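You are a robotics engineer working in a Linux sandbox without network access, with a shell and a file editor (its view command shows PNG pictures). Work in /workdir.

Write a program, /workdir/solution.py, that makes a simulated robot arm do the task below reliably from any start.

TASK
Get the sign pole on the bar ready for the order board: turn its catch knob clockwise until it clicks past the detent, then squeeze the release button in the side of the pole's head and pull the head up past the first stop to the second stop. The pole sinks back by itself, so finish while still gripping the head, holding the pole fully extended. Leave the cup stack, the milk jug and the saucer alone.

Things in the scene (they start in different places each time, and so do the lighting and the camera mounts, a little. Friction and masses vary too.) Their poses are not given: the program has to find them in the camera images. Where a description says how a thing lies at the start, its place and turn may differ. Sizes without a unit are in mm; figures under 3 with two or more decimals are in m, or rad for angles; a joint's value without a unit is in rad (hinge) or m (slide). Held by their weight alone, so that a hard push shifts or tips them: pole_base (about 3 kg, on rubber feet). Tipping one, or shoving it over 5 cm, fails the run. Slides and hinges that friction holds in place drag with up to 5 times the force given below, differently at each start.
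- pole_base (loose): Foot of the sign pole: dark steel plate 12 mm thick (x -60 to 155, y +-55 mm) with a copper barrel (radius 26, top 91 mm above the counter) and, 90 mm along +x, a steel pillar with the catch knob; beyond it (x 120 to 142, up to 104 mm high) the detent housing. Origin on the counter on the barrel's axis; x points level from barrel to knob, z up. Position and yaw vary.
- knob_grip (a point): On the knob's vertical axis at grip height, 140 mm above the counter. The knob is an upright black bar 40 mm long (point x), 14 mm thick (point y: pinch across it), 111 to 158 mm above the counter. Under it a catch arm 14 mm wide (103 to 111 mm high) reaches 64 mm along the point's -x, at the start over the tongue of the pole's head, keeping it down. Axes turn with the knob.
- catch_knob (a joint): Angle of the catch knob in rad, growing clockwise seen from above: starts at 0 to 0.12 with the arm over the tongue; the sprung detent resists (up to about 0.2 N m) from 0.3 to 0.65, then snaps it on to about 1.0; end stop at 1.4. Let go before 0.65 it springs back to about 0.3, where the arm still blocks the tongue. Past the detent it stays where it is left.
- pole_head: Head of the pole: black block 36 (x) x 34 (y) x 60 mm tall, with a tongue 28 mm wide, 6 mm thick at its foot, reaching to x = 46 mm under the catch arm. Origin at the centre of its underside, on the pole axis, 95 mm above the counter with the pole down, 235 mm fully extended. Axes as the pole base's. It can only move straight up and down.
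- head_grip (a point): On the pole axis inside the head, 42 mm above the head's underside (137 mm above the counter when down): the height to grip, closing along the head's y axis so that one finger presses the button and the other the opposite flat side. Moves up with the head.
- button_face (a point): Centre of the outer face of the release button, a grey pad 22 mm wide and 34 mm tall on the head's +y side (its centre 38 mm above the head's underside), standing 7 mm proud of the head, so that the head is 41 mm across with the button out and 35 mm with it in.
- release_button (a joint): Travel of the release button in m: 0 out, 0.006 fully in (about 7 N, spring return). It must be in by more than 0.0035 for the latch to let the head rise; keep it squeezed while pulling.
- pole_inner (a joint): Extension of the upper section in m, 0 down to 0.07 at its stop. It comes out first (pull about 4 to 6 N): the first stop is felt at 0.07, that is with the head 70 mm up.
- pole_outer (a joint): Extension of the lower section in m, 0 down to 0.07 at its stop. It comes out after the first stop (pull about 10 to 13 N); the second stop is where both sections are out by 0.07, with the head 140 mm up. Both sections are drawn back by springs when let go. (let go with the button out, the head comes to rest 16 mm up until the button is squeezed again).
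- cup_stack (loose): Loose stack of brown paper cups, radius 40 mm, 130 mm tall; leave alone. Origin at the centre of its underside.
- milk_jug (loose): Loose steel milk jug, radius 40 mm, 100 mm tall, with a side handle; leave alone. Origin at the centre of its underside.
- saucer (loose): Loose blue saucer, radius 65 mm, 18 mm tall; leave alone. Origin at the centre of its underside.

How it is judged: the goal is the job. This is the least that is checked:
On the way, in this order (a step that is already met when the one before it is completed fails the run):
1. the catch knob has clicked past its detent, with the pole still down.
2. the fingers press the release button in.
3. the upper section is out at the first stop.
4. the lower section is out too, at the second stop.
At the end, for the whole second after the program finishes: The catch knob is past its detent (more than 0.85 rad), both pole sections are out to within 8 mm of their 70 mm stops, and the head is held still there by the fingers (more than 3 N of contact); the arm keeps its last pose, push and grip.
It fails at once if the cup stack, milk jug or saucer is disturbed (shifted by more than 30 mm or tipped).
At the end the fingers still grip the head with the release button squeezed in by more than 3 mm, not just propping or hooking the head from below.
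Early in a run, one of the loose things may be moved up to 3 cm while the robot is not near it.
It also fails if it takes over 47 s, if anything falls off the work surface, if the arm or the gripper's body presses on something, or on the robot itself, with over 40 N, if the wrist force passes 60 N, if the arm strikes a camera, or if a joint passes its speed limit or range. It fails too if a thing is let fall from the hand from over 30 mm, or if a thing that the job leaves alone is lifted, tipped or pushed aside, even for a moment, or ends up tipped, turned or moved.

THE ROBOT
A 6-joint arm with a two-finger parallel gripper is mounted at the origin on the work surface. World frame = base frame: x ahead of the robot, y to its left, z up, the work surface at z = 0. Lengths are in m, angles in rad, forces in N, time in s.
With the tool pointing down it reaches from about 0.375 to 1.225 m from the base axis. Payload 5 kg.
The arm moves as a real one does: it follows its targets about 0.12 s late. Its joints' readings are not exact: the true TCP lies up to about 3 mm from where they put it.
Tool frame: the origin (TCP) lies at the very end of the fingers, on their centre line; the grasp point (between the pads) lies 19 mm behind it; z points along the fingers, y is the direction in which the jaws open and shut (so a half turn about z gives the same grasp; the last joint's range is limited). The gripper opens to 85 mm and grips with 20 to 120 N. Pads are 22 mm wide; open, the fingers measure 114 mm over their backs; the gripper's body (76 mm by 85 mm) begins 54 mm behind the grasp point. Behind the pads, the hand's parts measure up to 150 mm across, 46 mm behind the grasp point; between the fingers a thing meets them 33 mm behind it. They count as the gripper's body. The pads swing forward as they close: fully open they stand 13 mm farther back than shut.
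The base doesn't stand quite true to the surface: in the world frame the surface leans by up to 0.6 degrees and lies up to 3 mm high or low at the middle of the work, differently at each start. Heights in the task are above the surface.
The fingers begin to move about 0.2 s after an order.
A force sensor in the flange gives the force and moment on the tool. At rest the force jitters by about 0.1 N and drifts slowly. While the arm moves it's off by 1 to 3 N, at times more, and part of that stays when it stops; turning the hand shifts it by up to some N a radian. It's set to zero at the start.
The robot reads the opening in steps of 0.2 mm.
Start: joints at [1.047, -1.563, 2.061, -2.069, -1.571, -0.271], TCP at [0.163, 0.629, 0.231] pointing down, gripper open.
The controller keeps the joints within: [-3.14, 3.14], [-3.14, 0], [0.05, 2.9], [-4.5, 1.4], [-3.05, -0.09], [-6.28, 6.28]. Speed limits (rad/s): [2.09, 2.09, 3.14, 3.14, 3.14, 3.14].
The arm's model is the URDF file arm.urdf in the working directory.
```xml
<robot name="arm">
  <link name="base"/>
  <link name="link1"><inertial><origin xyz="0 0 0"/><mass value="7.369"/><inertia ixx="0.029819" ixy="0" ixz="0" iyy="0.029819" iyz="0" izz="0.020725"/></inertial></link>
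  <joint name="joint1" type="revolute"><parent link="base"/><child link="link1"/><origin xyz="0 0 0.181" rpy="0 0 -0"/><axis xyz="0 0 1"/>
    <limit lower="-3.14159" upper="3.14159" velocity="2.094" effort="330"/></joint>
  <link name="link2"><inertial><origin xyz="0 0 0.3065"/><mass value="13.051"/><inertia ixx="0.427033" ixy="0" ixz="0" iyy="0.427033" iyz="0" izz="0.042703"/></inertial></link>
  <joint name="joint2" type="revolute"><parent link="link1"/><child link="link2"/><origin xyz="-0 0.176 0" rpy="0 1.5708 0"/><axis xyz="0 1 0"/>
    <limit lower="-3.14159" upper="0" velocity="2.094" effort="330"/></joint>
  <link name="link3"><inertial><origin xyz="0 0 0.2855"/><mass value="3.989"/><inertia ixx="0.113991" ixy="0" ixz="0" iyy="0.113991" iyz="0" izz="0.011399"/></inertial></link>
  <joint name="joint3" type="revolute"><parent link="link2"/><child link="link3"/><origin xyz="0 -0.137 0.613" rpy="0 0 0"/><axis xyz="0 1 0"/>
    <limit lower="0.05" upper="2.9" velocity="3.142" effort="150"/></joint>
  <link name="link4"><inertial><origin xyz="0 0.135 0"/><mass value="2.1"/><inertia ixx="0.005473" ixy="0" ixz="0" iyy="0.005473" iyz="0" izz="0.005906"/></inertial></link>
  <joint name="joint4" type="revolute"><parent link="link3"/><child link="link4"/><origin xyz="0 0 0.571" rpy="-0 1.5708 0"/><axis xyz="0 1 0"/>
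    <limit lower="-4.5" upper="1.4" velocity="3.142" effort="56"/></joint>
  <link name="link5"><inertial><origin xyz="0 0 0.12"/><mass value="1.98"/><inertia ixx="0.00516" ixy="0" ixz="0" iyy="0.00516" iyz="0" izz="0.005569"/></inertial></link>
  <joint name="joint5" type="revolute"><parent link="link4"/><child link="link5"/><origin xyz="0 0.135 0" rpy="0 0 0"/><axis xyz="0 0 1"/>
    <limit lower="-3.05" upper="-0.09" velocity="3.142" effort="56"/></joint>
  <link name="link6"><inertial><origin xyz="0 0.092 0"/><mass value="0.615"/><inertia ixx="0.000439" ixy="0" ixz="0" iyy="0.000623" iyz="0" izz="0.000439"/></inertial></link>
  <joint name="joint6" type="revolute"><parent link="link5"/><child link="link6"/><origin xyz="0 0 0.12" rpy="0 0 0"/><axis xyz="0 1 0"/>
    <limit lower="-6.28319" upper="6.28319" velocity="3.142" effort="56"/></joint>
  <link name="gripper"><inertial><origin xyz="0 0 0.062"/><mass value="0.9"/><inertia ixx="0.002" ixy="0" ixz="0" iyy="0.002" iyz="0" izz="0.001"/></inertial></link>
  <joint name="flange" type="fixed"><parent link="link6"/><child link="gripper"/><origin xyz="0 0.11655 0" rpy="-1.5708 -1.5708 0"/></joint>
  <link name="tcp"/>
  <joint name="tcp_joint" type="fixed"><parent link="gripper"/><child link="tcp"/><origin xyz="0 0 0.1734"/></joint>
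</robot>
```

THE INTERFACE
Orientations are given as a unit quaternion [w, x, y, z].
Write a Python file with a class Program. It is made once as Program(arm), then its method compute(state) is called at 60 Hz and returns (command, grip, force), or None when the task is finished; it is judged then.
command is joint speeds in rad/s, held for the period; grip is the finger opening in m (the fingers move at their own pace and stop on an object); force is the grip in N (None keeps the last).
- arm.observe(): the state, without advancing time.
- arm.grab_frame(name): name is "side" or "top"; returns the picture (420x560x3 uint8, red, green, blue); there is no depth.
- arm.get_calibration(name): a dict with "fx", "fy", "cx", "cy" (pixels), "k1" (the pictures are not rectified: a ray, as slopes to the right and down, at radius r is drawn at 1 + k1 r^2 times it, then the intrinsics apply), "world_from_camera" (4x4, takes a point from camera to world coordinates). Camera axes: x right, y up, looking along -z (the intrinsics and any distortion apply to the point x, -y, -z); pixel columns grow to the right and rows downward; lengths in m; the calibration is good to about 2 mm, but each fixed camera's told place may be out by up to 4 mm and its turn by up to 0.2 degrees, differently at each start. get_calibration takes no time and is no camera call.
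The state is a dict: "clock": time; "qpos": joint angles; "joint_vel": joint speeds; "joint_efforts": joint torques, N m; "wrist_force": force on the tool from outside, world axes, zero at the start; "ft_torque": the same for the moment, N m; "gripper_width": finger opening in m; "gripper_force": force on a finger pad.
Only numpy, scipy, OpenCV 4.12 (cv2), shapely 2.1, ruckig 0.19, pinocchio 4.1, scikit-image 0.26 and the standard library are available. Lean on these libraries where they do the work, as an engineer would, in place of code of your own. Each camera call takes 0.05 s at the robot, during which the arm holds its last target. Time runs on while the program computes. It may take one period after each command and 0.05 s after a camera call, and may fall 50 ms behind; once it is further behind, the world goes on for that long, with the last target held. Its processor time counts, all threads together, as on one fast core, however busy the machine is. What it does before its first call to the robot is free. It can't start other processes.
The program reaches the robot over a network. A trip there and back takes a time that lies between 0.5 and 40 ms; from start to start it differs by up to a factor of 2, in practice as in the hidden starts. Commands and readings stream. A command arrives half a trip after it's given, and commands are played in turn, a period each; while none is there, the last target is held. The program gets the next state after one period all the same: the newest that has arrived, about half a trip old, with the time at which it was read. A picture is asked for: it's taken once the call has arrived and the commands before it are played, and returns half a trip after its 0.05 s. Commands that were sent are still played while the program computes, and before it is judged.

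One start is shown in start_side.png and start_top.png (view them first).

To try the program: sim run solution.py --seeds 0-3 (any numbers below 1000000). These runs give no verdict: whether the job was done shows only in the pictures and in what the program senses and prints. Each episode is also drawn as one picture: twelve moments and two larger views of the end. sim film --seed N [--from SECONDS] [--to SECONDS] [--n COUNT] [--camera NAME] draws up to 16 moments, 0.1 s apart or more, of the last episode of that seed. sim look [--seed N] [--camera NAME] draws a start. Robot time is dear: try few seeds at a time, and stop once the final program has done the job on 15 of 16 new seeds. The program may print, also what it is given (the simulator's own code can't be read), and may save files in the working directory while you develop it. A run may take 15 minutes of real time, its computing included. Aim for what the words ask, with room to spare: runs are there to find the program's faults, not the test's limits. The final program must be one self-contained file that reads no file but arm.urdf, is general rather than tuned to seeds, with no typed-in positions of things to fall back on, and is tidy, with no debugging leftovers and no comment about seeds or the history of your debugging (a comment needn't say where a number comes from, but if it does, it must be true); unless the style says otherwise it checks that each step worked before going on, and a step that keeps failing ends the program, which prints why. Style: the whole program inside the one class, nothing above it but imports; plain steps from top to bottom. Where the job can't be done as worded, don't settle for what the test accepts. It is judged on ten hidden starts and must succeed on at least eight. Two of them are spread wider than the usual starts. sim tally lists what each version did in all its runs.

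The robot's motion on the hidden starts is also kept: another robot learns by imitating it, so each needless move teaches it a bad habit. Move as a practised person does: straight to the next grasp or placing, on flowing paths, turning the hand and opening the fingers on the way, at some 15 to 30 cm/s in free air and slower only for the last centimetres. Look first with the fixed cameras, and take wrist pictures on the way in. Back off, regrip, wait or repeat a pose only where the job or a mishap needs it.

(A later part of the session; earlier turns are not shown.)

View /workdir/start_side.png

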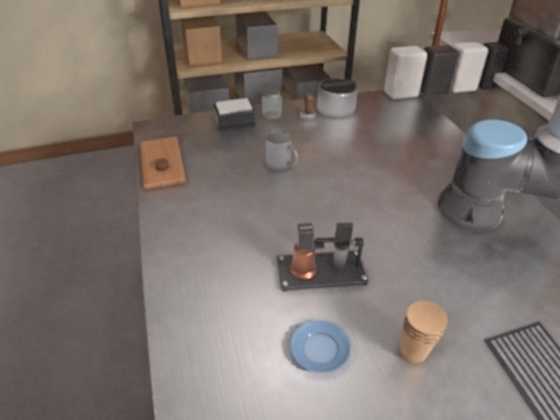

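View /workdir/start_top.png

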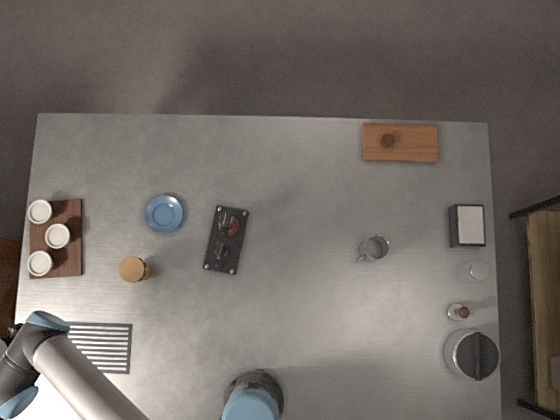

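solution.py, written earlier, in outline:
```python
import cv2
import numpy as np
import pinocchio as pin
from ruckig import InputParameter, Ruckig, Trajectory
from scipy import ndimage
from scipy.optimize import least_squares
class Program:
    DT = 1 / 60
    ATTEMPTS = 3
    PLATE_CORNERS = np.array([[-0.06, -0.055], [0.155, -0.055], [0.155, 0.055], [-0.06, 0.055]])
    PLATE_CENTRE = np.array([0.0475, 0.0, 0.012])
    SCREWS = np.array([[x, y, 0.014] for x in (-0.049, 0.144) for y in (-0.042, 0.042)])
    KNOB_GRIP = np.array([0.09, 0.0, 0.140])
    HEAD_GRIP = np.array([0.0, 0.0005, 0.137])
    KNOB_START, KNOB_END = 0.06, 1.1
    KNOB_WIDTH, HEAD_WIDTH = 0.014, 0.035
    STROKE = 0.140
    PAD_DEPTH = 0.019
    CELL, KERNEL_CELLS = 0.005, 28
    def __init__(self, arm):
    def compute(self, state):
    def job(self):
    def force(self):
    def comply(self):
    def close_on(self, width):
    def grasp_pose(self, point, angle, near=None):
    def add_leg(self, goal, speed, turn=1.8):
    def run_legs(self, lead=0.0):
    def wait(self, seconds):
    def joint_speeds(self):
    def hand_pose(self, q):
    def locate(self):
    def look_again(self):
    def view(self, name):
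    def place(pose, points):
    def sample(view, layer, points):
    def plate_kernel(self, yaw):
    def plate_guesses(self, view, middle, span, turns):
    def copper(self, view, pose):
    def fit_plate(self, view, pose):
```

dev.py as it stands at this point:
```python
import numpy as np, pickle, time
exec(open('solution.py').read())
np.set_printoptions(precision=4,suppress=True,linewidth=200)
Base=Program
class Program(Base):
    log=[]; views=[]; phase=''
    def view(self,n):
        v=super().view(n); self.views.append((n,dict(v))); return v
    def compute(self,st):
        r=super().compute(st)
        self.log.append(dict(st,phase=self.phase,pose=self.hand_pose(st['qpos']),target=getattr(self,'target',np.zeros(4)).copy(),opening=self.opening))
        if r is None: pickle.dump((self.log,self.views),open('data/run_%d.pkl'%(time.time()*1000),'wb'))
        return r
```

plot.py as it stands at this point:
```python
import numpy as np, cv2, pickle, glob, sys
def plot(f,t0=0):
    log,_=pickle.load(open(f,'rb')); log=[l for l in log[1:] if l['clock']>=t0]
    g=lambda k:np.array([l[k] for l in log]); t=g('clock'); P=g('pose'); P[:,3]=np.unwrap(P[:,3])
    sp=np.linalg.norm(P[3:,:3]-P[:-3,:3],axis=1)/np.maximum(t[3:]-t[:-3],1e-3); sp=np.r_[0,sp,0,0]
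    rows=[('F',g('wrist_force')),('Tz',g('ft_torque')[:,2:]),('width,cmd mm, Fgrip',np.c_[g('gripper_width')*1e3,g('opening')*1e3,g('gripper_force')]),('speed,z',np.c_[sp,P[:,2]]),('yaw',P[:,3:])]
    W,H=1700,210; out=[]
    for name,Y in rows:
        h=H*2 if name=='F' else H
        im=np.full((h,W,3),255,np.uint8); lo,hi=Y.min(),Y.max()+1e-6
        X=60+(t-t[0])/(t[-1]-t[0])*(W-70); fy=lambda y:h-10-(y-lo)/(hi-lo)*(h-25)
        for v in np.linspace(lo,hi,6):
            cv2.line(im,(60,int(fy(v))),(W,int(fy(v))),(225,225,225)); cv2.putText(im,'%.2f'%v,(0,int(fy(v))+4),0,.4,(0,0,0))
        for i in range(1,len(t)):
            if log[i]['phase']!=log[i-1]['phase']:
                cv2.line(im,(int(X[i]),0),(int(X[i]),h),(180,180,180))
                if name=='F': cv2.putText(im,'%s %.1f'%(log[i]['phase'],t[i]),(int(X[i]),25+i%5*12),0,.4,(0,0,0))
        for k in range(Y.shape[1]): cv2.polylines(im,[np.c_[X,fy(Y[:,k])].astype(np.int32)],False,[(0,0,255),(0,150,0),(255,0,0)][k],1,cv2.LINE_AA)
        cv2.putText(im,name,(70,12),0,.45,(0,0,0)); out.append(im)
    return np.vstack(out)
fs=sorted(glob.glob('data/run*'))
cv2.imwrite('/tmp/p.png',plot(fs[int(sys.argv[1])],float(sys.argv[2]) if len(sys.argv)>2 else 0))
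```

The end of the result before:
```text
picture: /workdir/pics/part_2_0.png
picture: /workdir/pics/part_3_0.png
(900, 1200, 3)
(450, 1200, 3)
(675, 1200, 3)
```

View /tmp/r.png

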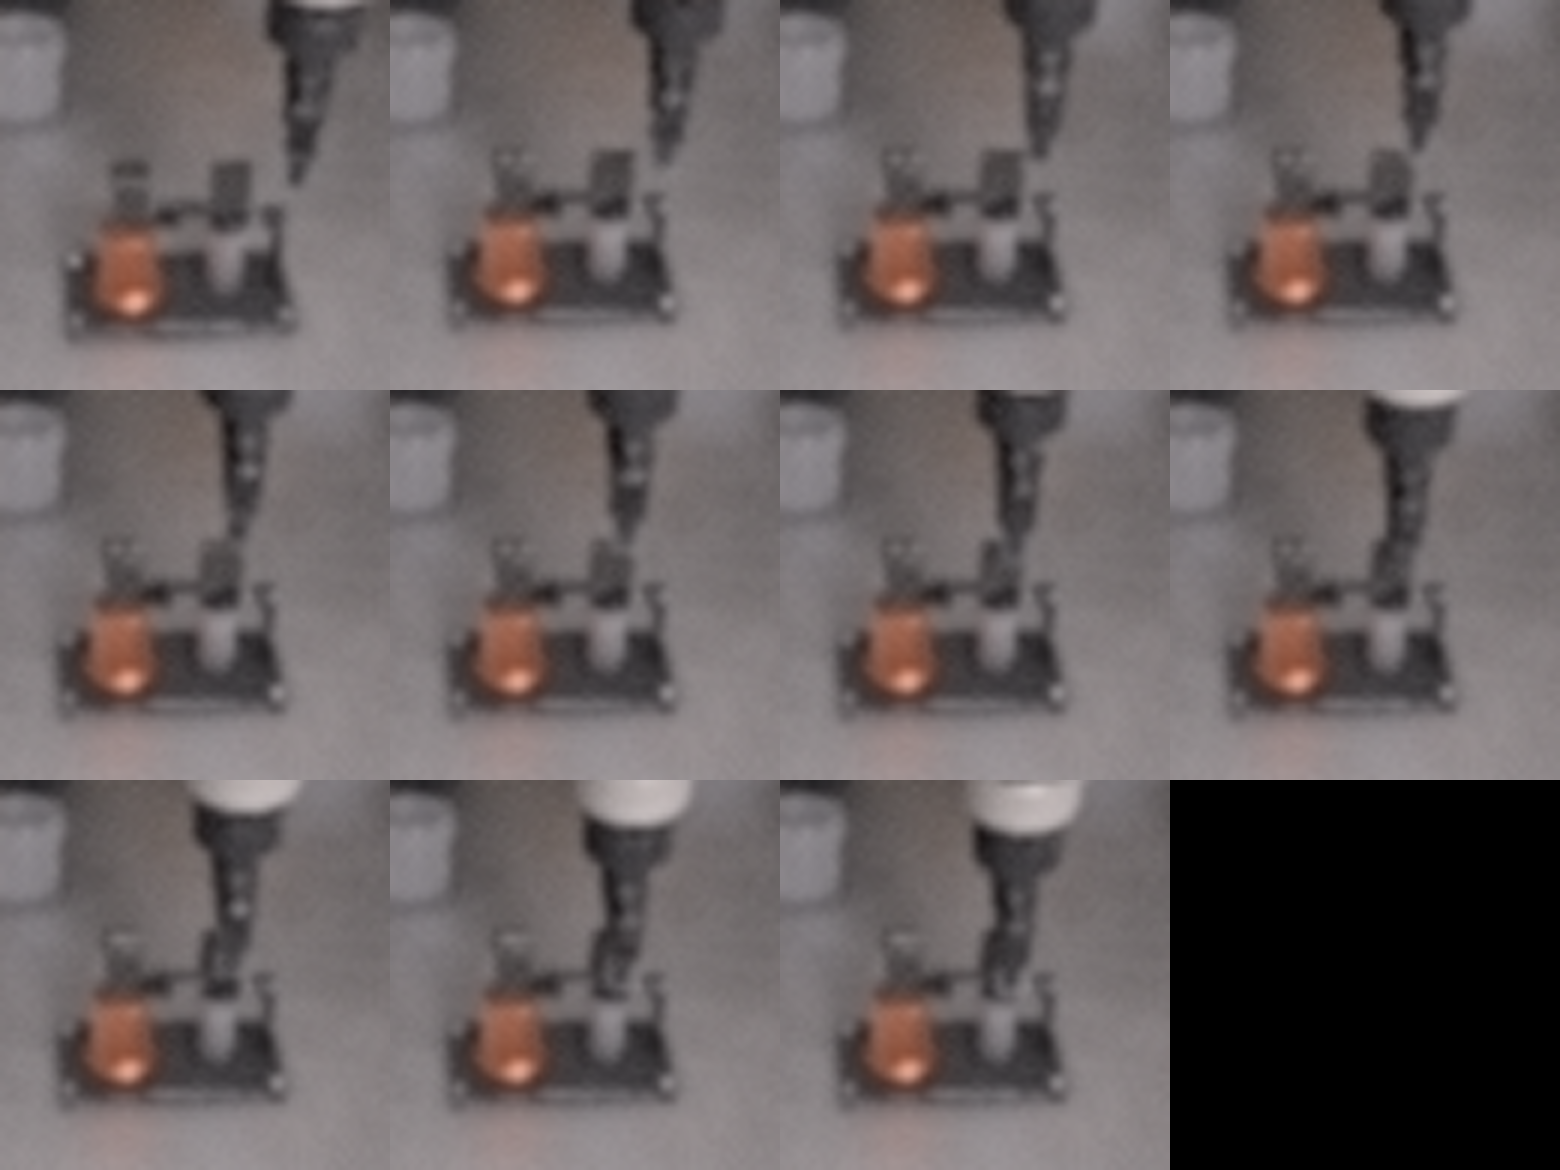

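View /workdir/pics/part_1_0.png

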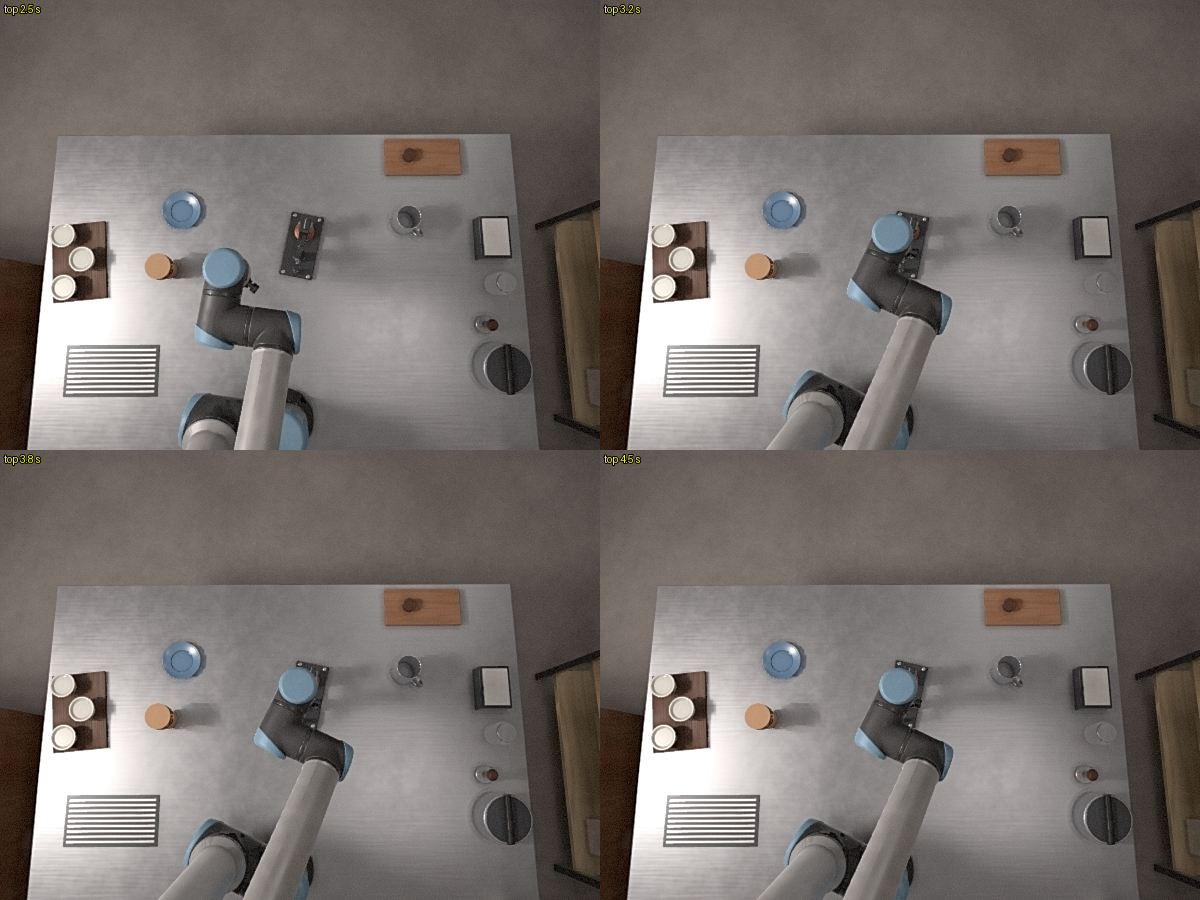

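```bash
cd /workdir; cat > solution.py <<'E'
import cv2
import numpy as np
import pinocchio as pin
from ruckig import InputParameter, Ruckig, Trajectory
from scipy import ndimage


class Program:
    """Finds the sign pole, turns its catch knob, then squeezes its head and pulls it fully up.

    The steps are generators that yield once per control period and return None or what went wrong.
    A hand pose is (x, y, z, yaw) with the tool pointing down; a pole pose is (x, y, yaw).
    """

    DT = 1 / 60
    ATTEMPTS = 3

    # The pole, in the frame of its base.
    PLATE_CORNERS = np.array([[-0.06, -0.055], [0.155, -0.055], [0.155, 0.055], [-0.06, 0.055]])
    PLATE_CENTRE = np.array([0.0475, 0.0, 0.012])
    KNOB_GRIP = np.array([0.09, 0.0, 0.140])
    HEAD_GRIP = np.array([0.0, 0.0005, 0.137])  # midway across the head with the button in
    KNOB_START, KNOB_END = 0.06, 1.08
    KNOB_WIDTH, HEAD_WIDTH = 0.014, 0.035
    STROKE = 0.140

    # The robot.
    OPEN = 0.085
    PAD_DEPTH = 0.019  # grasp point behind the TCP
    HOVER = 0.075  # height over a grasp at which the fingers clear the whole pole
    INNER_REACH = 0.42  # paths bend outwards to stay this far from the base axis
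    SENSOR_LEVER = 0.27  # from the grasp point up to where the moment is measured
    STIFFNESS = np.array([9000.0, 9000.0, 12000.0])  # of the arm at the hand, N/m
    LAG_PERIODS = 10  # from a command to its effect on the force reading

    # The overhead search grid.
    CELL, KERNEL_CELLS = 0.005, 28

    def __init__(self, arm):
        cv2.setNumThreads(1)
        self.arm = arm
        self.model = pin.buildModelFromUrdf("arm.urdf")
        self.data = self.model.createData()
        self.tcp = self.model.getFrameId("tcp")
        self.yaws = np.radians(np.arange(0, 180, 5))
        self.kernels = [self.plate_kernel(yaw) for yaw in self.yaws]
        self.opening, self.squeeze = self.OPEN, 30.0
        self.legs = []
        self.script = self.job()

    def compute(self, state):
        self.state = state
        try:
            next(self.script)
        except StopIteration:
            return None
        return self.joint_speeds(), self.opening, self.squeeze

    # ------------------------------------------------------------------ the job

    def job(self):
        self.q = np.array(self.state["qpos"])
        self.goal = self.hand_pose()
        for step in (self.find_pole, self.turn_knob, self.raise_pole):
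            for _ in range(self.ATTEMPTS):
                problem = yield from step()
                if problem is None:
                    break
                print(f"{step.__name__}: {problem}")
                yield from self.back_off()
            else:
                print(f"Giving up after {self.ATTEMPTS} tries: {problem}")
                return

    def find_pole(self):
        top, side = self.take_view("top"), self.take_view("side")
        guess, copper = self.search_plate(top, side)
        top_pose, top_match = self.fit_plate(top, guess)
        side_pose, side_match = self.fit_plate(side, top_pose)
        yield
        if copper < 0.04 or top_match < 0.45:
            return "no dark plate with a copper barrel in view"
        if side_match < 0.15 or self.pose_gap(top_pose, side_pose) > 0.03:
            return "the two cameras disagree on where the pole stands"
        self.pole = self.triangulate([(top, top_pose), (side, side_pose)])
        self.side, self.side_pose = side, side_pose
        print(f"Pole at x {self.pole[0]:.3f}, y {self.pole[1]:.3f}, yaw {self.pole[2]:.2f}")

    def turn_knob(self):
        # Sweep in over the knob and down around it. The pole may be moved until the hand is there,
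        # so the fingers stay wide and the side camera checks at the top and the foot of the descent.
        self.move_to(self.grasp_pose(self.KNOB_GRIP, self.KNOB_START) + [0, 0, self.HOVER, 0], 0.28, ramp=0.55)
        yield from self.arrive(lead=0.35)
        self.move_by([0, 0, -self.HOVER, 0], 0.13, ramp=0.45)
        yield from self.wait(0.15)
        for lead in (0.12, 0.25):
            if not self.follow_pole():
                return "lost sight of the pole"
            yield from self.arrive(lead)

        if not (yield from self.close_on(self.KNOB_WIDTH, gap=0.008, force=30.0, centre=True)):
            return "the fingers did not close across the knob"

        # Turn, giving way so that the hand follows the knob's own axis.
        poses, torques = [], []
        self.move_by([0, 0, 0, self.KNOB_START - self.KNOB_END], turn=1.0)
        for _ in self.arrive(lead=-0.1):
            self.give_way()
            poses.append(self.hand_pose())
            torques.append(self.state["ft_torque"][2])
            yield
        torques = ndimage.median_filter(torques, 5)
        click = np.max(np.maximum.accumulate(torques) - torques)
        if not self.holding(self.KNOB_WIDTH) or click < 0.06:
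            return "the knob did not click past its detent"

        # The axis lay midway between the pads all through the turn, which fixes the pole's place.
        poses = np.array(poses)
        jaws = np.c_[-np.sin(poses[:, 3]), np.cos(poses[:, 3])]
        axis = np.linalg.lstsq(jaws, (jaws * poses[:, :2]).sum(1), rcond=None)[0]
        error = axis - self.place(self.pole, self.KNOB_GRIP)[:2]
        self.pole[:2] += error
        print(f"Knob turned: click {click:.2f} N m, axis {1000 * np.linalg.norm(error):.1f} mm from where it was seen")

    def raise_pole(self):
        # Open, turn back, and slide over to the head: the turned knob passes between the fingers.
        self.opening = 0.076
        head = self.grasp_pose(self.HEAD_GRIP, 0.0)
        yield from self.wait(0.25)
        self.move_to([*self.goal[:3], head[3]])
        yield from self.arrive(lead=0.55)
        self.move_to(head, 0.18)
        yield from self.arrive(lead=0.15)

        if not (yield from self.close_on(self.HEAD_WIDTH, gap=0.004, force=50.0, centre=False)):
            return "the release button is not squeezed in"

        # Pull through the first stop to just short of the second.
        foot, pulls = self.hand_pose()[2], []
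        self.move_to([*self.goal[:2], foot + self.STROKE - 0.0005, self.goal[3]], 0.15, ramp=0.55)
        for _ in self.arrive():
            self.give_way(pull=None)
            pulls.append(-self.contact_force()[2])
            if np.median(pulls[-5:]) > 19.0 or not self.holding(self.HEAD_WIDTH):
                yield from self.lower_to(foot)
                return "the head stuck or slipped on the way up"
            yield

        # Lean on the second stop a little harder than the springs pull, too lightly to lift the base.
        springs = np.median(pulls[-15:])
        for _ in self.wait(4.0):
            self.give_way(pull=springs + 3.0, speed=0.005)
            pulls.append(-self.contact_force()[2])
            if all(abs(pull - springs - 3.0) < 1.2 for pull in pulls[-12:]):
                break
            yield
        rise = self.hand_pose()[2] - foot
        if not -0.004 < rise - self.STROKE < 0.008 or not self.holding(self.HEAD_WIDTH):
            yield from self.lower_to(foot)
            return f"the second stop was not felt where it should be ({1000 * rise:.0f} mm up)"
        print(f"Pole held {1000 * rise:.1f} mm up with {pulls[-1]:.1f} N (springs {springs:.1f} N), "
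              f"fingers {1000 * self.state['gripper_width']:.1f} mm apart")

    def lower_to(self, height):
        """Drops the moves under way and takes the hand straight down."""
        self.goal, self.legs = self.target.copy(), []
        self.move_to([*self.goal[:2], height, self.goal[3]], 0.12, ramp=0.2)
        yield from self.arrive(lead=-0.1)

    def back_off(self):
        """Lets go and rises clear of the pole, ready for another try."""
        self.opening = self.OPEN
        yield from self.arrive()
        yield from self.wait(0.5)
        clear = self.KNOB_GRIP[2] - self.PAD_DEPTH + self.HOVER
        self.move_by([0, 0, max(clear - self.goal[2], 0.0), 0], 0.15)
        yield from self.arrive()

    def grasp_pose(self, point, clockwise):
        """The hand pose that grips a point of the pole, taking the nearer of the two half turns."""
        x, y, z = self.place(self.pole, point)
        turn = (self.pole[2] - clockwise - self.goal[3] + np.pi / 2) % np.pi - np.pi / 2
        return np.array([x, y, z - self.PAD_DEPTH, self.goal[3] + turn])

    # ------------------------------------------------------------------ touch

    def close_on(self, width, gap, force, centre):
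        """Closes quickly to a gap on either side of a part, then gently. True if the part is held.

        With centre set, the slack left when the first pad touches tells how far to move over.
        """
        self.squeeze = force
        while self.opening > width + 2 * gap:
            self.opening -= 0.14 * self.DT
            yield
        self.zero_force = np.array(self.state["wrist_force"])
        self.zero_moment = np.array(self.state["ft_torque"])
        self.given = np.zeros((self.LAG_PERIODS, 3))
        jaw = np.array([-np.sin(self.goal[3]), np.cos(self.goal[3]), 0.0])
        for _ in self.wait(1.5):
            self.opening = max(self.opening - 0.025 * self.DT, 0.0)
            push = self.contact_force() @ jaw
            if centre and abs(push) > 1.0:
                slack = max(self.state["gripper_width"] - width, 0.0) / 2
                self.move_by([*(np.sign(push) * slack * jaw), 0], 0.04, ramp=0.04)
                centre = False
            if self.state["gripper_force"] > 0.7 * force:
                break
            yield
        self.opening = 0.0
        for _ in self.wait(0.15):
            self.give_way()
            yield
        return self.holding(width)

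    def holding(self, width):
        return abs(self.state["gripper_width"] - width) < 0.0025 and self.state["gripper_force"] > 10.0

    def contact_force(self):
        """Force on the pads. Its level part comes from the moment, which drifts less as the hand turns."""
        moment = self.state["ft_torque"] - self.zero_moment
        up = self.state["wrist_force"][2] - self.zero_force[2]
        return np.array([-moment[1] / self.SENSOR_LEVER, moment[0] / self.SENSOR_LEVER, up])

    def give_way(self, pull=0.0, speed=0.03):
        """Shifts the goal to shed the level force and to pull up with the given force (None: keep height).

        Shifts already sent but not yet felt are counted in, so that the arm's lag does not make it hunt.
        """
        excess = self.contact_force() + [0, 0, pull or 0.0]
        shift = np.clip(0.25 * (excess / self.STIFFNESS - self.given.sum(0)), -speed * self.DT, speed * self.DT)
        if pull is None:
            shift[2] = 0.0
        self.given = np.vstack([self.given[1:], shift])
        self.goal[:3] += shift

    # ------------------------------------------------------------------ motion

    def move_to(self, pose, speed, ramp=0.4):
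        self.move_by(np.asarray(pose) - self.goal, speed, ramp=ramp)

    def move_by(self, step, speed=0.2, turn=1.8, ramp=0.4):
        """Starts a smooth straight leg. Legs that overlap in time add up, which rounds the corners."""
        step = np.asarray(step, float)
        rate = 1 / max(np.linalg.norm(step[:3]) / speed, abs(step[3]) / turn, 0.001)
        limits, profile = InputParameter(1), Trajectory(1)
        limits.current_position, limits.target_position = [1.0], [0.0]
        limits.max_velocity = [rate]
        limits.max_acceleration = [rate / (0.6 * ramp)]
        limits.max_jerk = [rate / (0.24 * ramp ** 2)]
        Ruckig(1).calculate(limits, profile)
        middle = self.goal[:2] + step[:2] / 2
        bend = middle * max(self.INNER_REACH / np.linalg.norm(middle) - 1, 0.0) * (np.linalg.norm(step[:2]) > 0.3)
        self.legs.append({"step": step, "bend": np.r_[bend, 0, 0], "profile": profile, "time": 0.0})
        self.goal = self.goal + step

    def arrive(self, lead=0.0):
        """Runs until the legs under way are within lead seconds of their end."""
        left = max((leg["profile"].duration - leg["time"] for leg in self.legs), default=0.0)
        return self.wait(left - lead)

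    def wait(self, seconds):
        for _ in range(round(seconds / self.DT)):
            yield

    def joint_speeds(self):
        """Advances the legs by one period and returns the speeds that take the joint targets there."""
        for leg in self.legs:
            leg["time"] += self.DT
        self.legs = [leg for leg in self.legs if leg["time"] < leg["profile"].duration]
        self.target = self.goal.copy()
        for leg in self.legs:
            left = leg["profile"].at_time(leg["time"])[0][0]
            self.target += 4 * left * (1 - left) * leg["bend"] - left * leg["step"]
        jacobian = pin.computeFrameJacobian(self.model, self.data, self.q, self.tcp, pin.LOCAL_WORLD_ALIGNED)
        now = self.tcp_frame(self.q)
        rotation = pin.rpy.rpyToMatrix(np.pi, 0.0, self.target[3])
        error = np.r_[self.target[:3] - now.translation, pin.log3(rotation @ now.rotation.T)]
        speeds = np.linalg.solve(jacobian, error) / self.DT
        speeds /= max(1.0, np.max(abs(speeds) / (0.85 * self.model.velocityLimit)))
        self.q = self.q + speeds * self.DT
        return speeds

    def tcp_frame(self, q):
        pin.framesForwardKinematics(self.model, self.data, np.asarray(q))
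        return self.data.oMf[self.tcp]

    def hand_pose(self):
        frame = self.tcp_frame(self.state["qpos"])
        return np.r_[frame.translation, np.arctan2(frame.rotation[1, 0], frame.rotation[0, 0])]

    # ------------------------------------------------------------------ sight

    def take_view(self, name):
        view = dict(self.arm.get_calibration(name))
        frame = np.asarray(view["world_from_camera"])
        view["axes"], view["eye"] = frame[:3, :3], frame[:3, 3]
        view["rgb"] = self.arm.grab_frame(name).astype(np.float32)
        view["grey"] = np.log(view["rgb"][..., 0] + 10)
        return view

    def search_plate(self, top, side):
        """Rough pose of the dark rectangle within reach that has copper at one end, and how coppery."""
        n = self.KERNEL_CELLS
        x, y = np.mgrid[0.1:1.25:self.CELL, -0.75:0.75:self.CELL]
        flat = self.sample(top, "grey", np.dstack([x, y, np.full_like(x, self.PLATE_CENTRE[2])]))
        scores = np.array([cv2.matchTemplate(flat, kernel, cv2.TM_CCORR) for kernel in self.kernels])
        contrast = scores.max(0)
        peaks = np.argwhere(contrast == ndimage.maximum_filter(contrast, 15))
        guesses = []
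        for i, j in sorted(peaks, key=lambda peak: -contrast[tuple(peak)])[:5]:
            yaw = self.yaws[scores[:, i, j].argmax()]
            ends = [self.pose_about([x[i + n, j + n], y[i + n, j + n]], turn) for turn in (yaw, yaw - np.pi)]
            copper = [self.copper(top, pose) + self.copper(side, pose) for pose in ends]
            guesses.append((contrast[i, j] ** 2 * np.ptp(copper), ends[np.argmax(copper)], np.ptp(copper)))
        return max(guesses, key=lambda guess: guess[0])[1:]

    def plate_kernel(self, yaw):
        """Filter that gives the brightness just outside the plate's outline less that just inside."""
        n = self.KERNEL_CELLS
        x, y = np.mgrid[-n:n + 1, -n:n + 1] * self.CELL
        along, across = x * np.cos(yaw) + y * np.sin(yaw), y * np.cos(yaw) - x * np.sin(yaw)
        half = np.ptp(self.PLATE_CORNERS, axis=0) / 2
        outside = np.maximum(abs(along) - half[0], abs(across) - half[1])
        rim, ring = (outside < 0) & (outside > -0.018), (outside > 0) & (outside < 0.018)
        return (ring / ring.sum() - rim / rim.sum()).astype(np.float32)

    def copper(self, view, pose):
        """How red the picture is where the barrel would be."""
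        angle, z = np.meshgrid(np.linspace(0, 2 * np.pi, 16, endpoint=False), [0.02, 0.04, 0.06])
        barrel = np.dstack([0.026 * np.cos(angle), 0.026 * np.sin(angle), z])
        red, green, _ = self.sample(view, "rgb", self.place(pose, barrel)).T
        return np.mean((red - green) / (red + green + 1))

    def fit_plate(self, view, pose):
        """Slides and turns the plate's outline onto dark-to-light edges. Returns the pose and a match, up to 1."""
        points, normals = [], []
        for a, b in zip(self.PLATE_CORNERS, np.roll(self.PLATE_CORNERS, -1, 0)):
            length = np.linalg.norm(b - a)
            normal = np.array([b[1] - a[1], a[0] - b[0], 0]) / length
            facing = self.place([0, 0, pose[2]], normal) @ (view["eye"] - self.place(pose, [*a, 0])) > 0
            height = 0.002 if facing else 0.011  # a side that faces the camera is outlined by its lower edge
            for s in np.arange(0.01, length - 0.009, 0.007):
                points.append([*(a + (b - a) * s / length), height])
                normals.append(normal)
        points, normals = np.array(points), np.array(normals)
        on_end = normals[:, 0] != 0
        for reach, swing in ((0.024, 0.12), (0.010, 0.02)):
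            shifts = np.arange(-reach, reach, 0.0005)
            lines = points[:, None] + shifts[:, None] * abs(normals)[:, None]
            centre, fits = self.place(pose, self.PLATE_CENTRE), []
            for yaw in pose[2] + np.linspace(-swing, swing, 11):
                trial = self.pose_about(centre, yaw)
                grey = self.sample(view, "grey", self.place(trial, lines))
                slope = ndimage.gaussian_filter1d(grey, 5, order=1) * normals.sum(1, keepdims=True)
                edge = np.tanh(slope / 0.025)
                along, across = edge[on_end].sum(0), edge[~on_end].sum(0)
                origin = self.place(trial, [shifts[along.argmax()], shifts[across.argmax()], 0])
                fits.append((np.r_[origin[:2], yaw], (along.max() + across.max()) / len(points)))
            pose, match = max(fits, key=lambda fit: fit[1])
        return pose, match

    def triangulate(self, sightings):
        """The pose nearest to the cameras' rays and to the counter, each weighted by its uncertainty."""
        information, total = np.diag([0, 0, 0.002 ** -2]), np.zeros(3)
        for view, pose in sightings:
            centre = self.place(pose, self.PLATE_CENTRE)
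            ray = centre - view["eye"]
            weight = (np.eye(3) - np.outer(ray, ray) / (ray @ ray)) / (0.0023 ** 2 + 0.002 ** 2 * (ray @ ray))
            information += weight
            total += weight @ [centre[0], centre[1], 0.0]
        return self.pose_about(np.linalg.solve(information, total), np.mean([pose[2] for _, pose in sightings]))

    def follow_pole(self):
        """Looks from the side and, if the pole has been moved, steers the hand after the knob."""
        side, margin = self.take_view("side"), 24
        x, y = np.mgrid[-0.12:0.215:0.002, -0.115:0.115:0.002]
        grid = self.place(self.side_pose, np.dstack([x, y, np.full_like(x, self.PLATE_CENTRE[2])]))
        plate = self.sample(self.side, "grey", grid)[margin:-margin, margin:-margin]
        scores = cv2.matchTemplate(self.sample(side, "grey", grid), plate, cv2.TM_CCOEFF_NORMED)
        _, likeness, _, (j, i) = cv2.minMaxLoc(scores)
        if likeness < 0.5:
            return False
        pose, _ = self.fit_plate(side, self.side_pose + [*(grid[i, j] - grid[margin, margin])[:2], 0])
        gap = self.pose_gap(pose, self.side_pose)
        if gap > 0.002:
            print(f"The pole was moved by {1000 * gap:.0f} mm")
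            self.pole += pose - self.side_pose
            self.side, self.side_pose = side, pose
            x, y, _, yaw = self.grasp_pose(self.KNOB_GRIP, self.KNOB_START)
            self.move_to([x, y, self.goal[2], yaw], 0.2, ramp=0.3)
        return True

    def pose_about(self, centre, yaw):
        """The pole pose that has its plate's centre at the given place."""
        return np.r_[self.place([centre[0], centre[1], yaw], -self.PLATE_CENTRE)[:2], yaw]

    def pose_gap(self, a, b):
        """How far apart two pole poses put the head or the knob."""
        grips = np.array([self.HEAD_GRIP, self.KNOB_GRIP])
        return np.linalg.norm(self.place(a, grips) - self.place(b, grips), axis=1).max()

    @staticmethod
    def place(pose, points):
        """Points in the pole's frame, taken to the world."""
        c, s = np.cos(pose[2]), np.sin(pose[2])
        return np.asarray(points) @ np.array([[c, s, 0], [-s, c, 0], [0, 0, 1]]) + [pose[0], pose[1], 0]

    @staticmethod
    def sample(view, layer, points):
        """A picture's values at a 2-D array of world points."""
        p = (points - view["eye"]) @ view["axes"]
        ray = p[..., :2] * [1, -1] / -p[..., 2:]
        ray *= 1 + view["k1"] * (ray ** 2).sum(-1, keepdims=True)
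        pixels = (ray * [view["fx"], view["fy"]] + [view["cx"], view["cy"]]).astype(np.float32)
        return cv2.remap(view[layer], pixels, None, cv2.INTER_LINEAR, borderMode=cv2.BORDER_REPLICATE)
E
sed -i 's/def move_to(self, pose, speed, ramp=0.4)/def move_to(self, pose, speed=0.2, ramp=0.4)/' solution.py
cat > clear.py <<'E'
# offline clearance of the level slide from knob to head
import numpy as np, shapely
from shapely import affinity as af
from solution import Program
p=Program(None); p.pole=np.array([.6,0,0.]); p.goal=np.zeros(4); p.goal=p.grasp_pose(p.KNOB_GRIP,p.KNOB_END)
knob=af.translate(af.rotate(shapely.box(-.02,-.007,.02,.007),-p.KNOB_END,use_radians=True),.69,0); head=shapely.box(.582,-.017,.618,.024)
g=p.raise_pole(); hist=[]
p.close_on=lambda *a,**k:(yield from p.wait(.3))
for i,_ in enumerate(g):
    t=p.goal.copy()
    for l in p.legs:
        l['time']+=p.DT; t-=l['step']*l['profile'].at_time(min(l['time'],l['profile'].duration))[0][0]
    hist.append(t); t=hist[max(0,i-7)]; w=min(.076,.014+max(0,i/60-.22)*.145)
    f=shapely.union(shapely.box(-.014,w/2,.014,w/2+.016),shapely.box(-.014,-w/2-.016,.014,-w/2))
    f=af.translate(af.rotate(f,t[3],origin=(0,0),use_radians=True),*t[:2])
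    if i%4==0: print(round(i/60,2),t.round(3),round(w,3),round(f.distance(knob)*1e3,1),round(f.distance(head)*1e3,1))
E
python3 clear.py
cat > dev.py <<'E'
import numpy as np, pickle, time
exec(open('solution.py').read())
np.set_printoptions(precision=4,suppress=True,linewidth=200)
Base=Program
class Program(Base):
    def __init__(s,arm):
        super().__init__(arm); s.log=[]; s.views=[]
    def take_view(self,n):
        v=super().take_view(n); self.views.append((n,dict(v))); return v
    def fit_plate(s,v,p):
        r=super().fit_plate(v,p); print('  fit',round(s.state['clock'],2),r[0],round(r[1],2)); return r
    def compute(self,st):
        r=super().compute(st)
        g=self.script.gi_yieldfrom
        ph=str(g.gi_frame.f_lineno) if g is not None and g.gi_frame else ''
        self.log.append(dict(st,phase=ph,pose=self.hand_pose(),target=getattr(self,'target',np.zeros(4)).copy(),opening=self.opening,cf=self.contact_force() if hasattr(self,'zero_force') else np.zeros(3)))
        if r is None: pickle.dump((self.log,self.views),open('data/run_%d.pkl'%(time.time()*1000),'wb'))
        return r
E
sed -i "s/('F',g('wrist_force'))/('F',g('cf'))/" plot.py
```

```text
0.0 [ 0.69   0.     0.121 -1.08 ] 0.014 0.0 45.1
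0.07 [ 0.69   0.     0.121 -1.08 ] 0.014 0.0 45.1
0.13 [ 0.69   0.     0.121 -1.08 ] 0.014 0.0 45.1
0.2 [ 0.69   0.     0.121 -1.08 ] 0.014 0.0 45.1
0.27 [ 0.69   0.     0.121 -1.08 ] 0.021 3.4 42.1
0.33 [ 0.69   0.     0.121 -1.08 ] 0.03 8.2 37.9
0.4 [ 0.69   0.     0.121 -1.079] 0.04 13.0 33.6
0.47 [ 0.69   0.     0.121 -1.068] 0.05 17.7 29.4
0.53 [ 0.69   0.     0.121 -1.032] 0.059 22.0 25.6
0.6 [ 0.69   0.     0.121 -0.964] 0.069 25.7 22.5
0.67 [ 0.69   0.     0.121 -0.865] 0.076 27.2 23.0
0.73 [ 0.69   0.     0.121 -0.75 ] 0.076 25.0 28.1
0.8 [ 0.69   0.     0.121 -0.63 ] 0.076 23.0 34.2
0.87 [ 0.69   0.     0.121 -0.51 ] 0.076 21.2 40.3
0.93 [ 0.688  0.     0.121 -0.39 ] 0.076 19.2 44.4
1.0 [ 0.684  0.     0.121 -0.271] 0.076 17.1 45.0
1.07 [ 0.676  0.     0.121 -0.162] 0.076 15.7 42.3
1.13 [ 0.666  0.     0.12  -0.078] 0.076 16.5 36.6
1.2 [ 0.654  0.     0.12  -0.026] 0.076 23.2 27.2
1.27 [ 0.642  0.     0.119 -0.005] 0.076 30.0 17.6
1.33 [ 0.63   0.     0.119 -0.   ] 0.076 38.7 14.3
1.4 [0.619 0.    0.119 0.   ] 0.076 48.0 14.4
1.47 [0.61  0.    0.118 0.   ] 0.076 56.2 14.4
1.53 [0.604 0.    0.118 0.   ] 0.076 61.7 14.5
1.6 [0.601 0.    0.118 0.   ] 0.076 64.3 14.5
1.67 [0.6   0.    0.118 0.   ] 0.076 65.0 14.5
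1.73 [0.6   0.    0.118 0.   ] 0.076 65.1 14.5
```

```bash
cd /workdir; sim run dev.py --seeds 0; python3 plot.py -1; cp /tmp/p.png /tmp/p0.png;  sim run dev.py --seeds 1; python3 plot.py -1
```

View /tmp/p0.png

View /tmp/p.png

```text
seed 0: ran (15.09 s)
  peaks (forces smoothed over 0.04 s; joint_speed as a share of its limit): {'wrist_N': 27.34, 'joint_speed': 0.56}
  printed:
      fit 0.0 [ 0.6023 -0.0682  2.9391] 0.85
      fit 0.0 [ 0.5978 -0.0676  2.9431] 0.57
    Pole at x 0.600, y -0.068, yaw 2.94
      fit 3.22 [ 0.6006 -0.0843  2.9351] 0.57
    The pole was moved by 17 mm
      fit 4.03 [ 0.6006 -0.0843  2.9351] 0.56
    Knob turned: click 0.27 N m, axis 2.7 mm from where it was seen
    Pole held 140.4 mm up with 12.6 N (springs 10.3 N), fingers 33.5 mm apart
seed 0 drawn, picture: /workdir/pics/film_4_0.png
1 run
seed 1: ran (13.82 s)
  peaks (forces smoothed over 0.04 s; joint_speed as a share of its limit): {'wrist_N': 33.13, 'joint_speed': 0.56}
  printed:
      fit 0.0 [ 0.5218  0.2972 -1.9951] 0.73
      fit 0.0 [ 0.5272  0.288  -2.0031] 0.65
    Pole at x 0.525, y 0.292, yaw -2.00
      fit 2.38 [ 0.5507  0.2788 -2.0071] 0.62
    The pole was moved by 25 mm
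      fit 3.2 [ 0.5506  0.2788 -2.0031] 0.63
    Knob turned: click 0.27 N m, axis 2.9 mm from where it was seen
    Pole held 140.4 mm up with 12.9 N (springs 10.8 N), fingers 33.7 mm apart
seed 1 drawn, picture: /workdir/pics/film_5_1.png
1 run
```

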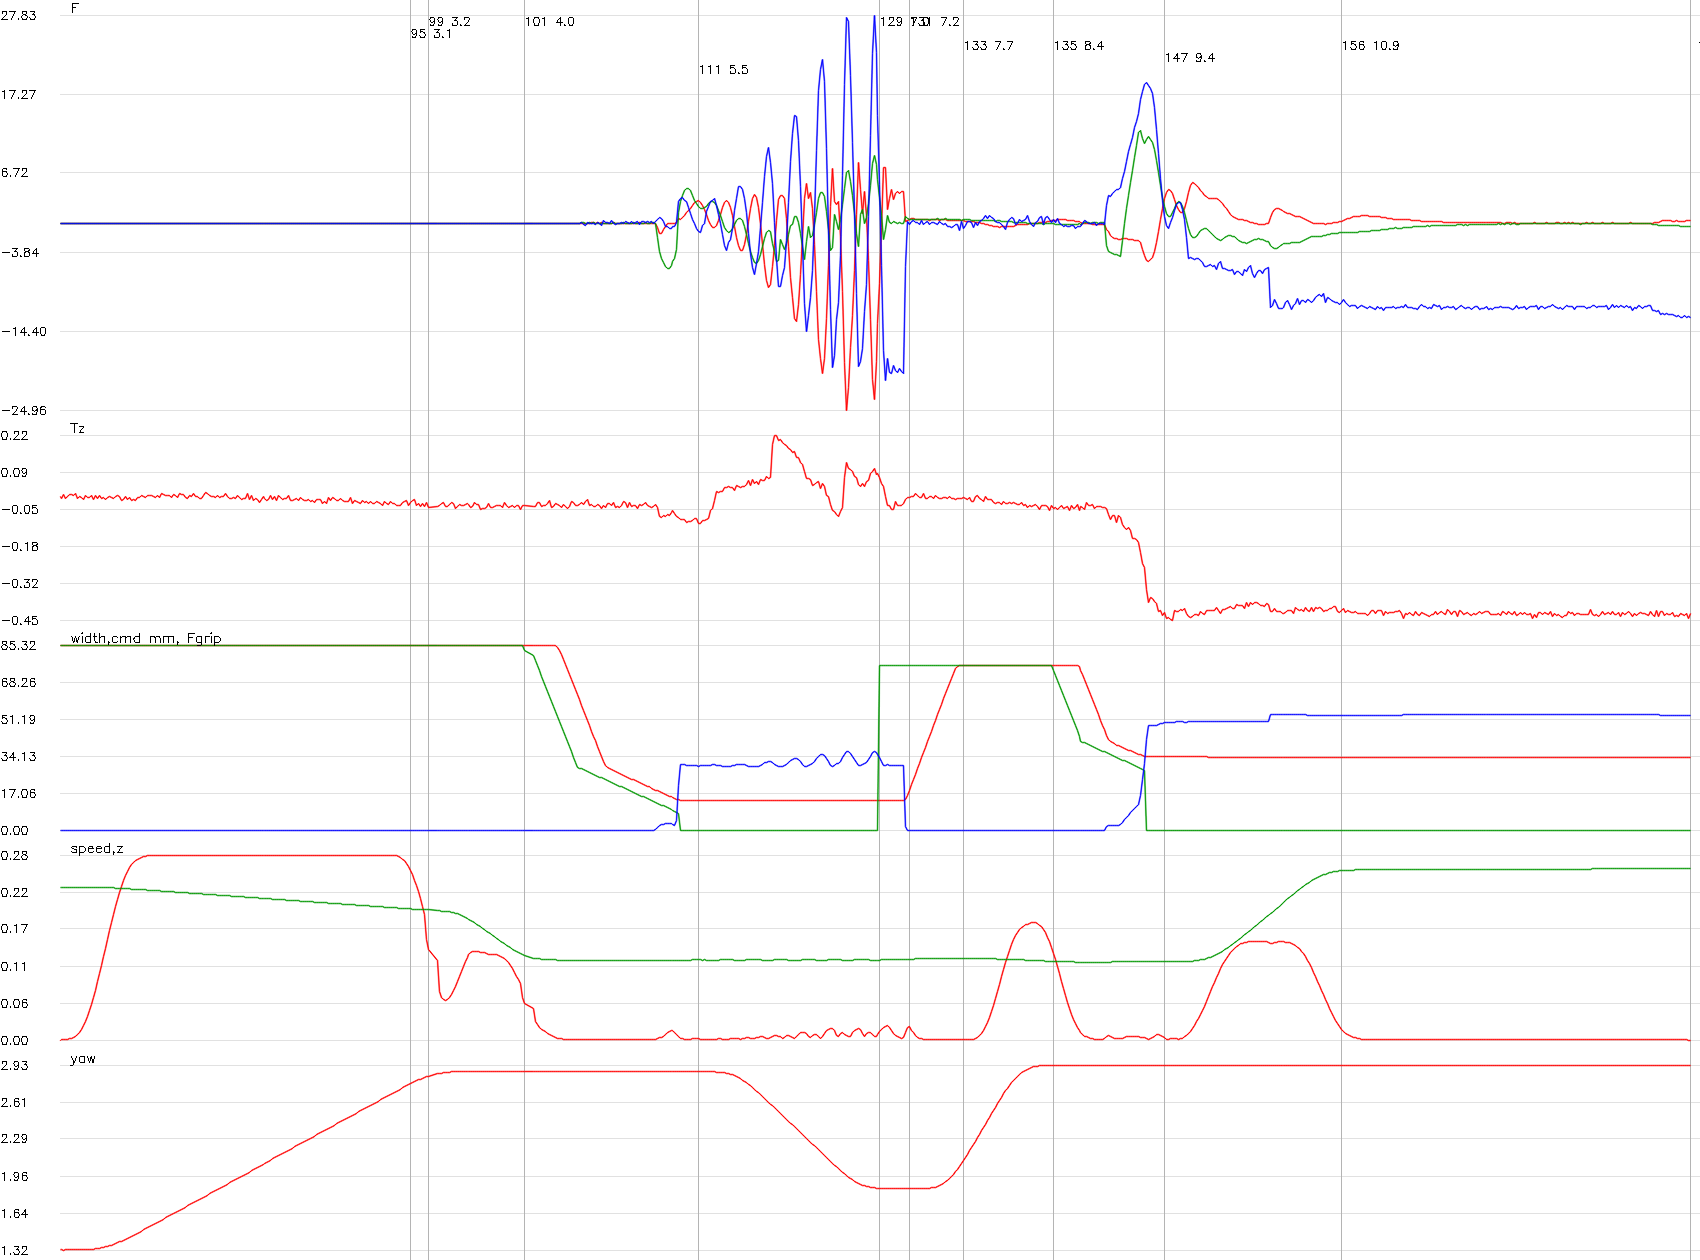

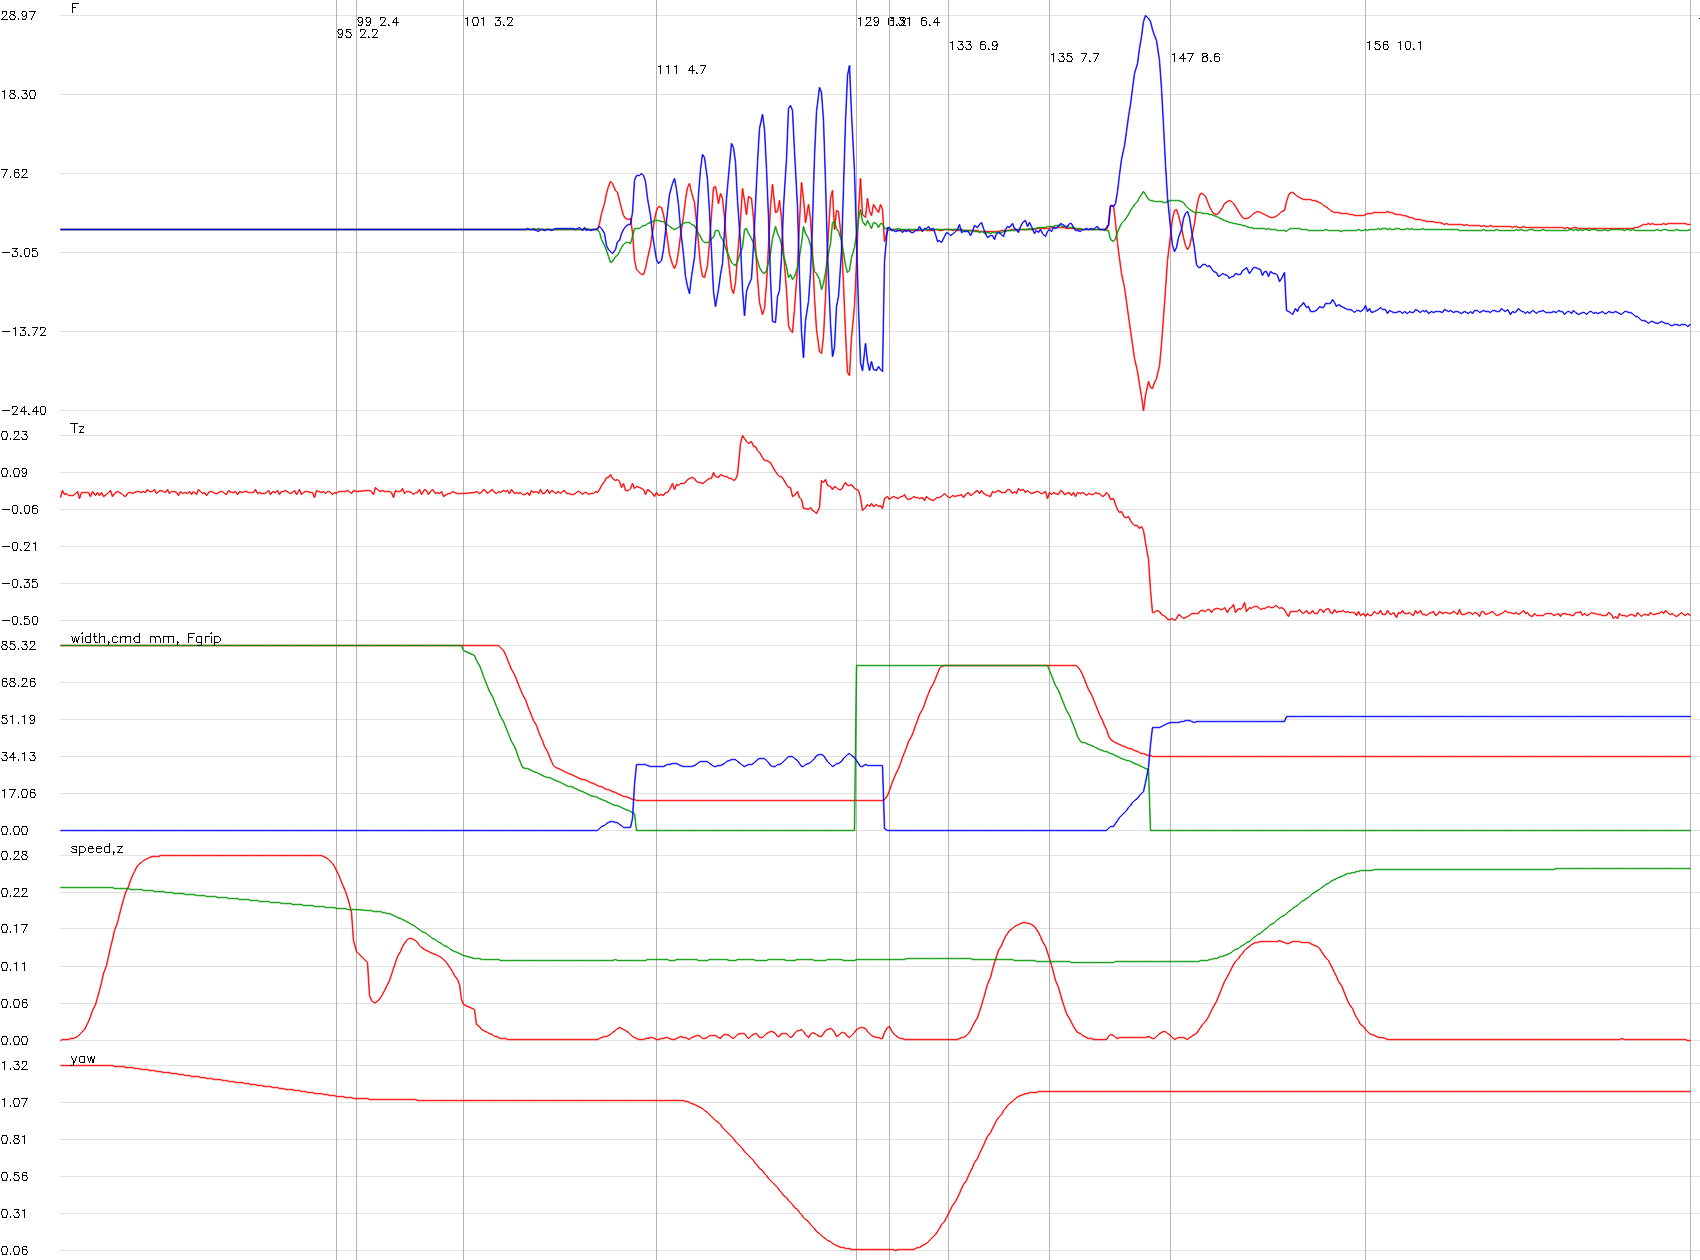

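```bash
cd /workdir; cat > t6.py <<'E'
import pickle,glob,numpy as np,pinocchio as pin
np.set_printoptions(precision=3,suppress=True,linewidth=200)
m=pin.buildModelFromUrdf('arm.urdf'); d=m.createData(); tcp=m.getFrameId('tcp')
def ik(q,t):
    for _ in range(4):
        J=pin.computeFrameJacobian(m,d,q,tcp,pin.LOCAL_WORLD_ALIGNED); pin.framesForwardKinematics(m,d,q); T=d.oMf[tcp]
        q=q+np.linalg.solve(J,np.r_[t[:3]-T.translation,pin.log3(pin.rpy.rpyToMatrix(np.pi,0,t[3])@T.rotation.T)])
    return q,J
for f in sorted(glob.glob('data/run*')):
    log,_=pickle.load(open(f,'rb'))
    Q=np.array([l['qpos'] for l in log]); R=[ik(l['qpos'],l['target']) for l in log]; QT=np.array([r[0] for r in R])
    z=np.array([l['pose'][2] for l in log]); gf=np.array([l['gripper_force'] for l in log])
    F=np.array([[-l['ft_torque'][1]/.27,l['ft_torque'][0]/.27,l['wrist_force'][2]] for l in log])
    tau=np.array([(r[1][:3]+np.cross(r[1][3:].T,[0,0,.019]).T).T@f_ for r,f_ in zip(R,F)])
    idx=np.array([i for i in range(20,len(log)) if gf[i]>1 and z[i]<.125])
    for j in range(5):
        A=np.c_[np.array([QT[idx-k,j]-QT[idx-8,j] for k in range(16) if k!=8]).T,tau[idx,j],np.ones(len(idx))]
        x=np.linalg.lstsq(A,Q[idx,j]-QT[idx-8,j],rcond=None)[0]
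        print(j,'K',round(1/x[-2]),x[:-2].round(2))
    # commanded shift -> force, static 3x3
    T=np.array([l['target'][:3] for l in log]); 
E
python3 t6.py; sim film --seed 1 --from 0.9 --to 2.4 --n 16 --camera top
```

```text
0 K 13319 [-0.84  1.03 -0.14  0.13 -0.05  0.21  0.12  0.12  0.17  0.07  0.03  0.09  0.03 -0.19  0.23]
1 K 15639 [ 0.04 -0.16  0.15  0.12  0.23 -0.37  0.61 -0.23  0.02  0.26 -0.09  0.15  0.04 -0.24  0.29]
2 K 5927 [ 1.29 -1.79  0.52 -0.4  -0.27  1.62 -1.68  1.49 -0.39 -0.5   0.66 -0.4   0.53 -0.77  0.57]
3 K 2284 [ 0.56 -2.45  3.73 -1.82 -1.03  4.1  -7.35  6.8  -1.1  -1.47  2.15 -2.04  6.45 -8.32  3.51]
4 K 2603 [  113020.02  -160342.53    32061.44  -175745.47   -24979.63   869444.61 -1080411.25   512343.62  -153733.74  -436906.5    708701.72  -372209.77    50414.66    12010.12     3223.35]
0 K 20758 [-0.04  0.06  0.01  0.04  0.06  0.21  0.16  0.    0.14  0.06 -0.06  0.17 -0.04 -0.07  0.13]
1 K 17487 [-0.07  0.08 -0.06  0.1   0.13  0.19  0.    0.16  0.09  0.04  0.05 -0.    0.1  -0.15  0.19]
2 K 7234 [-0.19  0.54 -0.25 -0.1  -0.08 -0.08  0.54  0.18 -0.02  0.02  0.5   0.2  -1.02  1.3  -0.63]
3 K 2677 [ 0.05 -0.21 -0.03  0.36  0.22 -0.06 -0.07  0.16 -0.1   0.07  0.08 -0.13  0.15  0.03  0.07]
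4 K 2786 [  57614.83 -119410.72   -6395.01   40106.18   89711.67   -6152.16  -13735.47  -39410.89   64878.89 -123018.81   89579.97   14117.68  -23363.84   36405.24  -25706.13]
0 K 21365 [ 0.   -0.05  0.09 -0.    0.19  0.1   0.09  0.16 -0.04  0.12  0.06  0.05 -0.03  0.04  0.05]
1 K 17252 [-0.1   0.1  -0.    0.06  0.09  0.21  0.09  0.12  0.09  0.03  0.11 -0.01  0.09 -0.16  0.18]
2 K 8406 [-0.18  0.36 -0.05 -0.31  0.27  0.07  0.12  0.2  -0.3   0.65 -0.15  0.21 -0.83  1.15 -0.51]
3 K 2898 [-0.03 -0.02 -0.06  0.2   0.19  0.03 -0.05  0.21 -0.02  0.14  0.1  -0.24  0.16 -0.    0.12]
4 K 2706 [  69761.65 -179986.48  149660.78 -101031.86  121760.98  -58053.95    4273.88   12195.89   11136.64  -20409.73   19523.64   19053.22  -42620.7    31256.61   -7745.61]
picture: /workdir/pics/part_4_1.png
```

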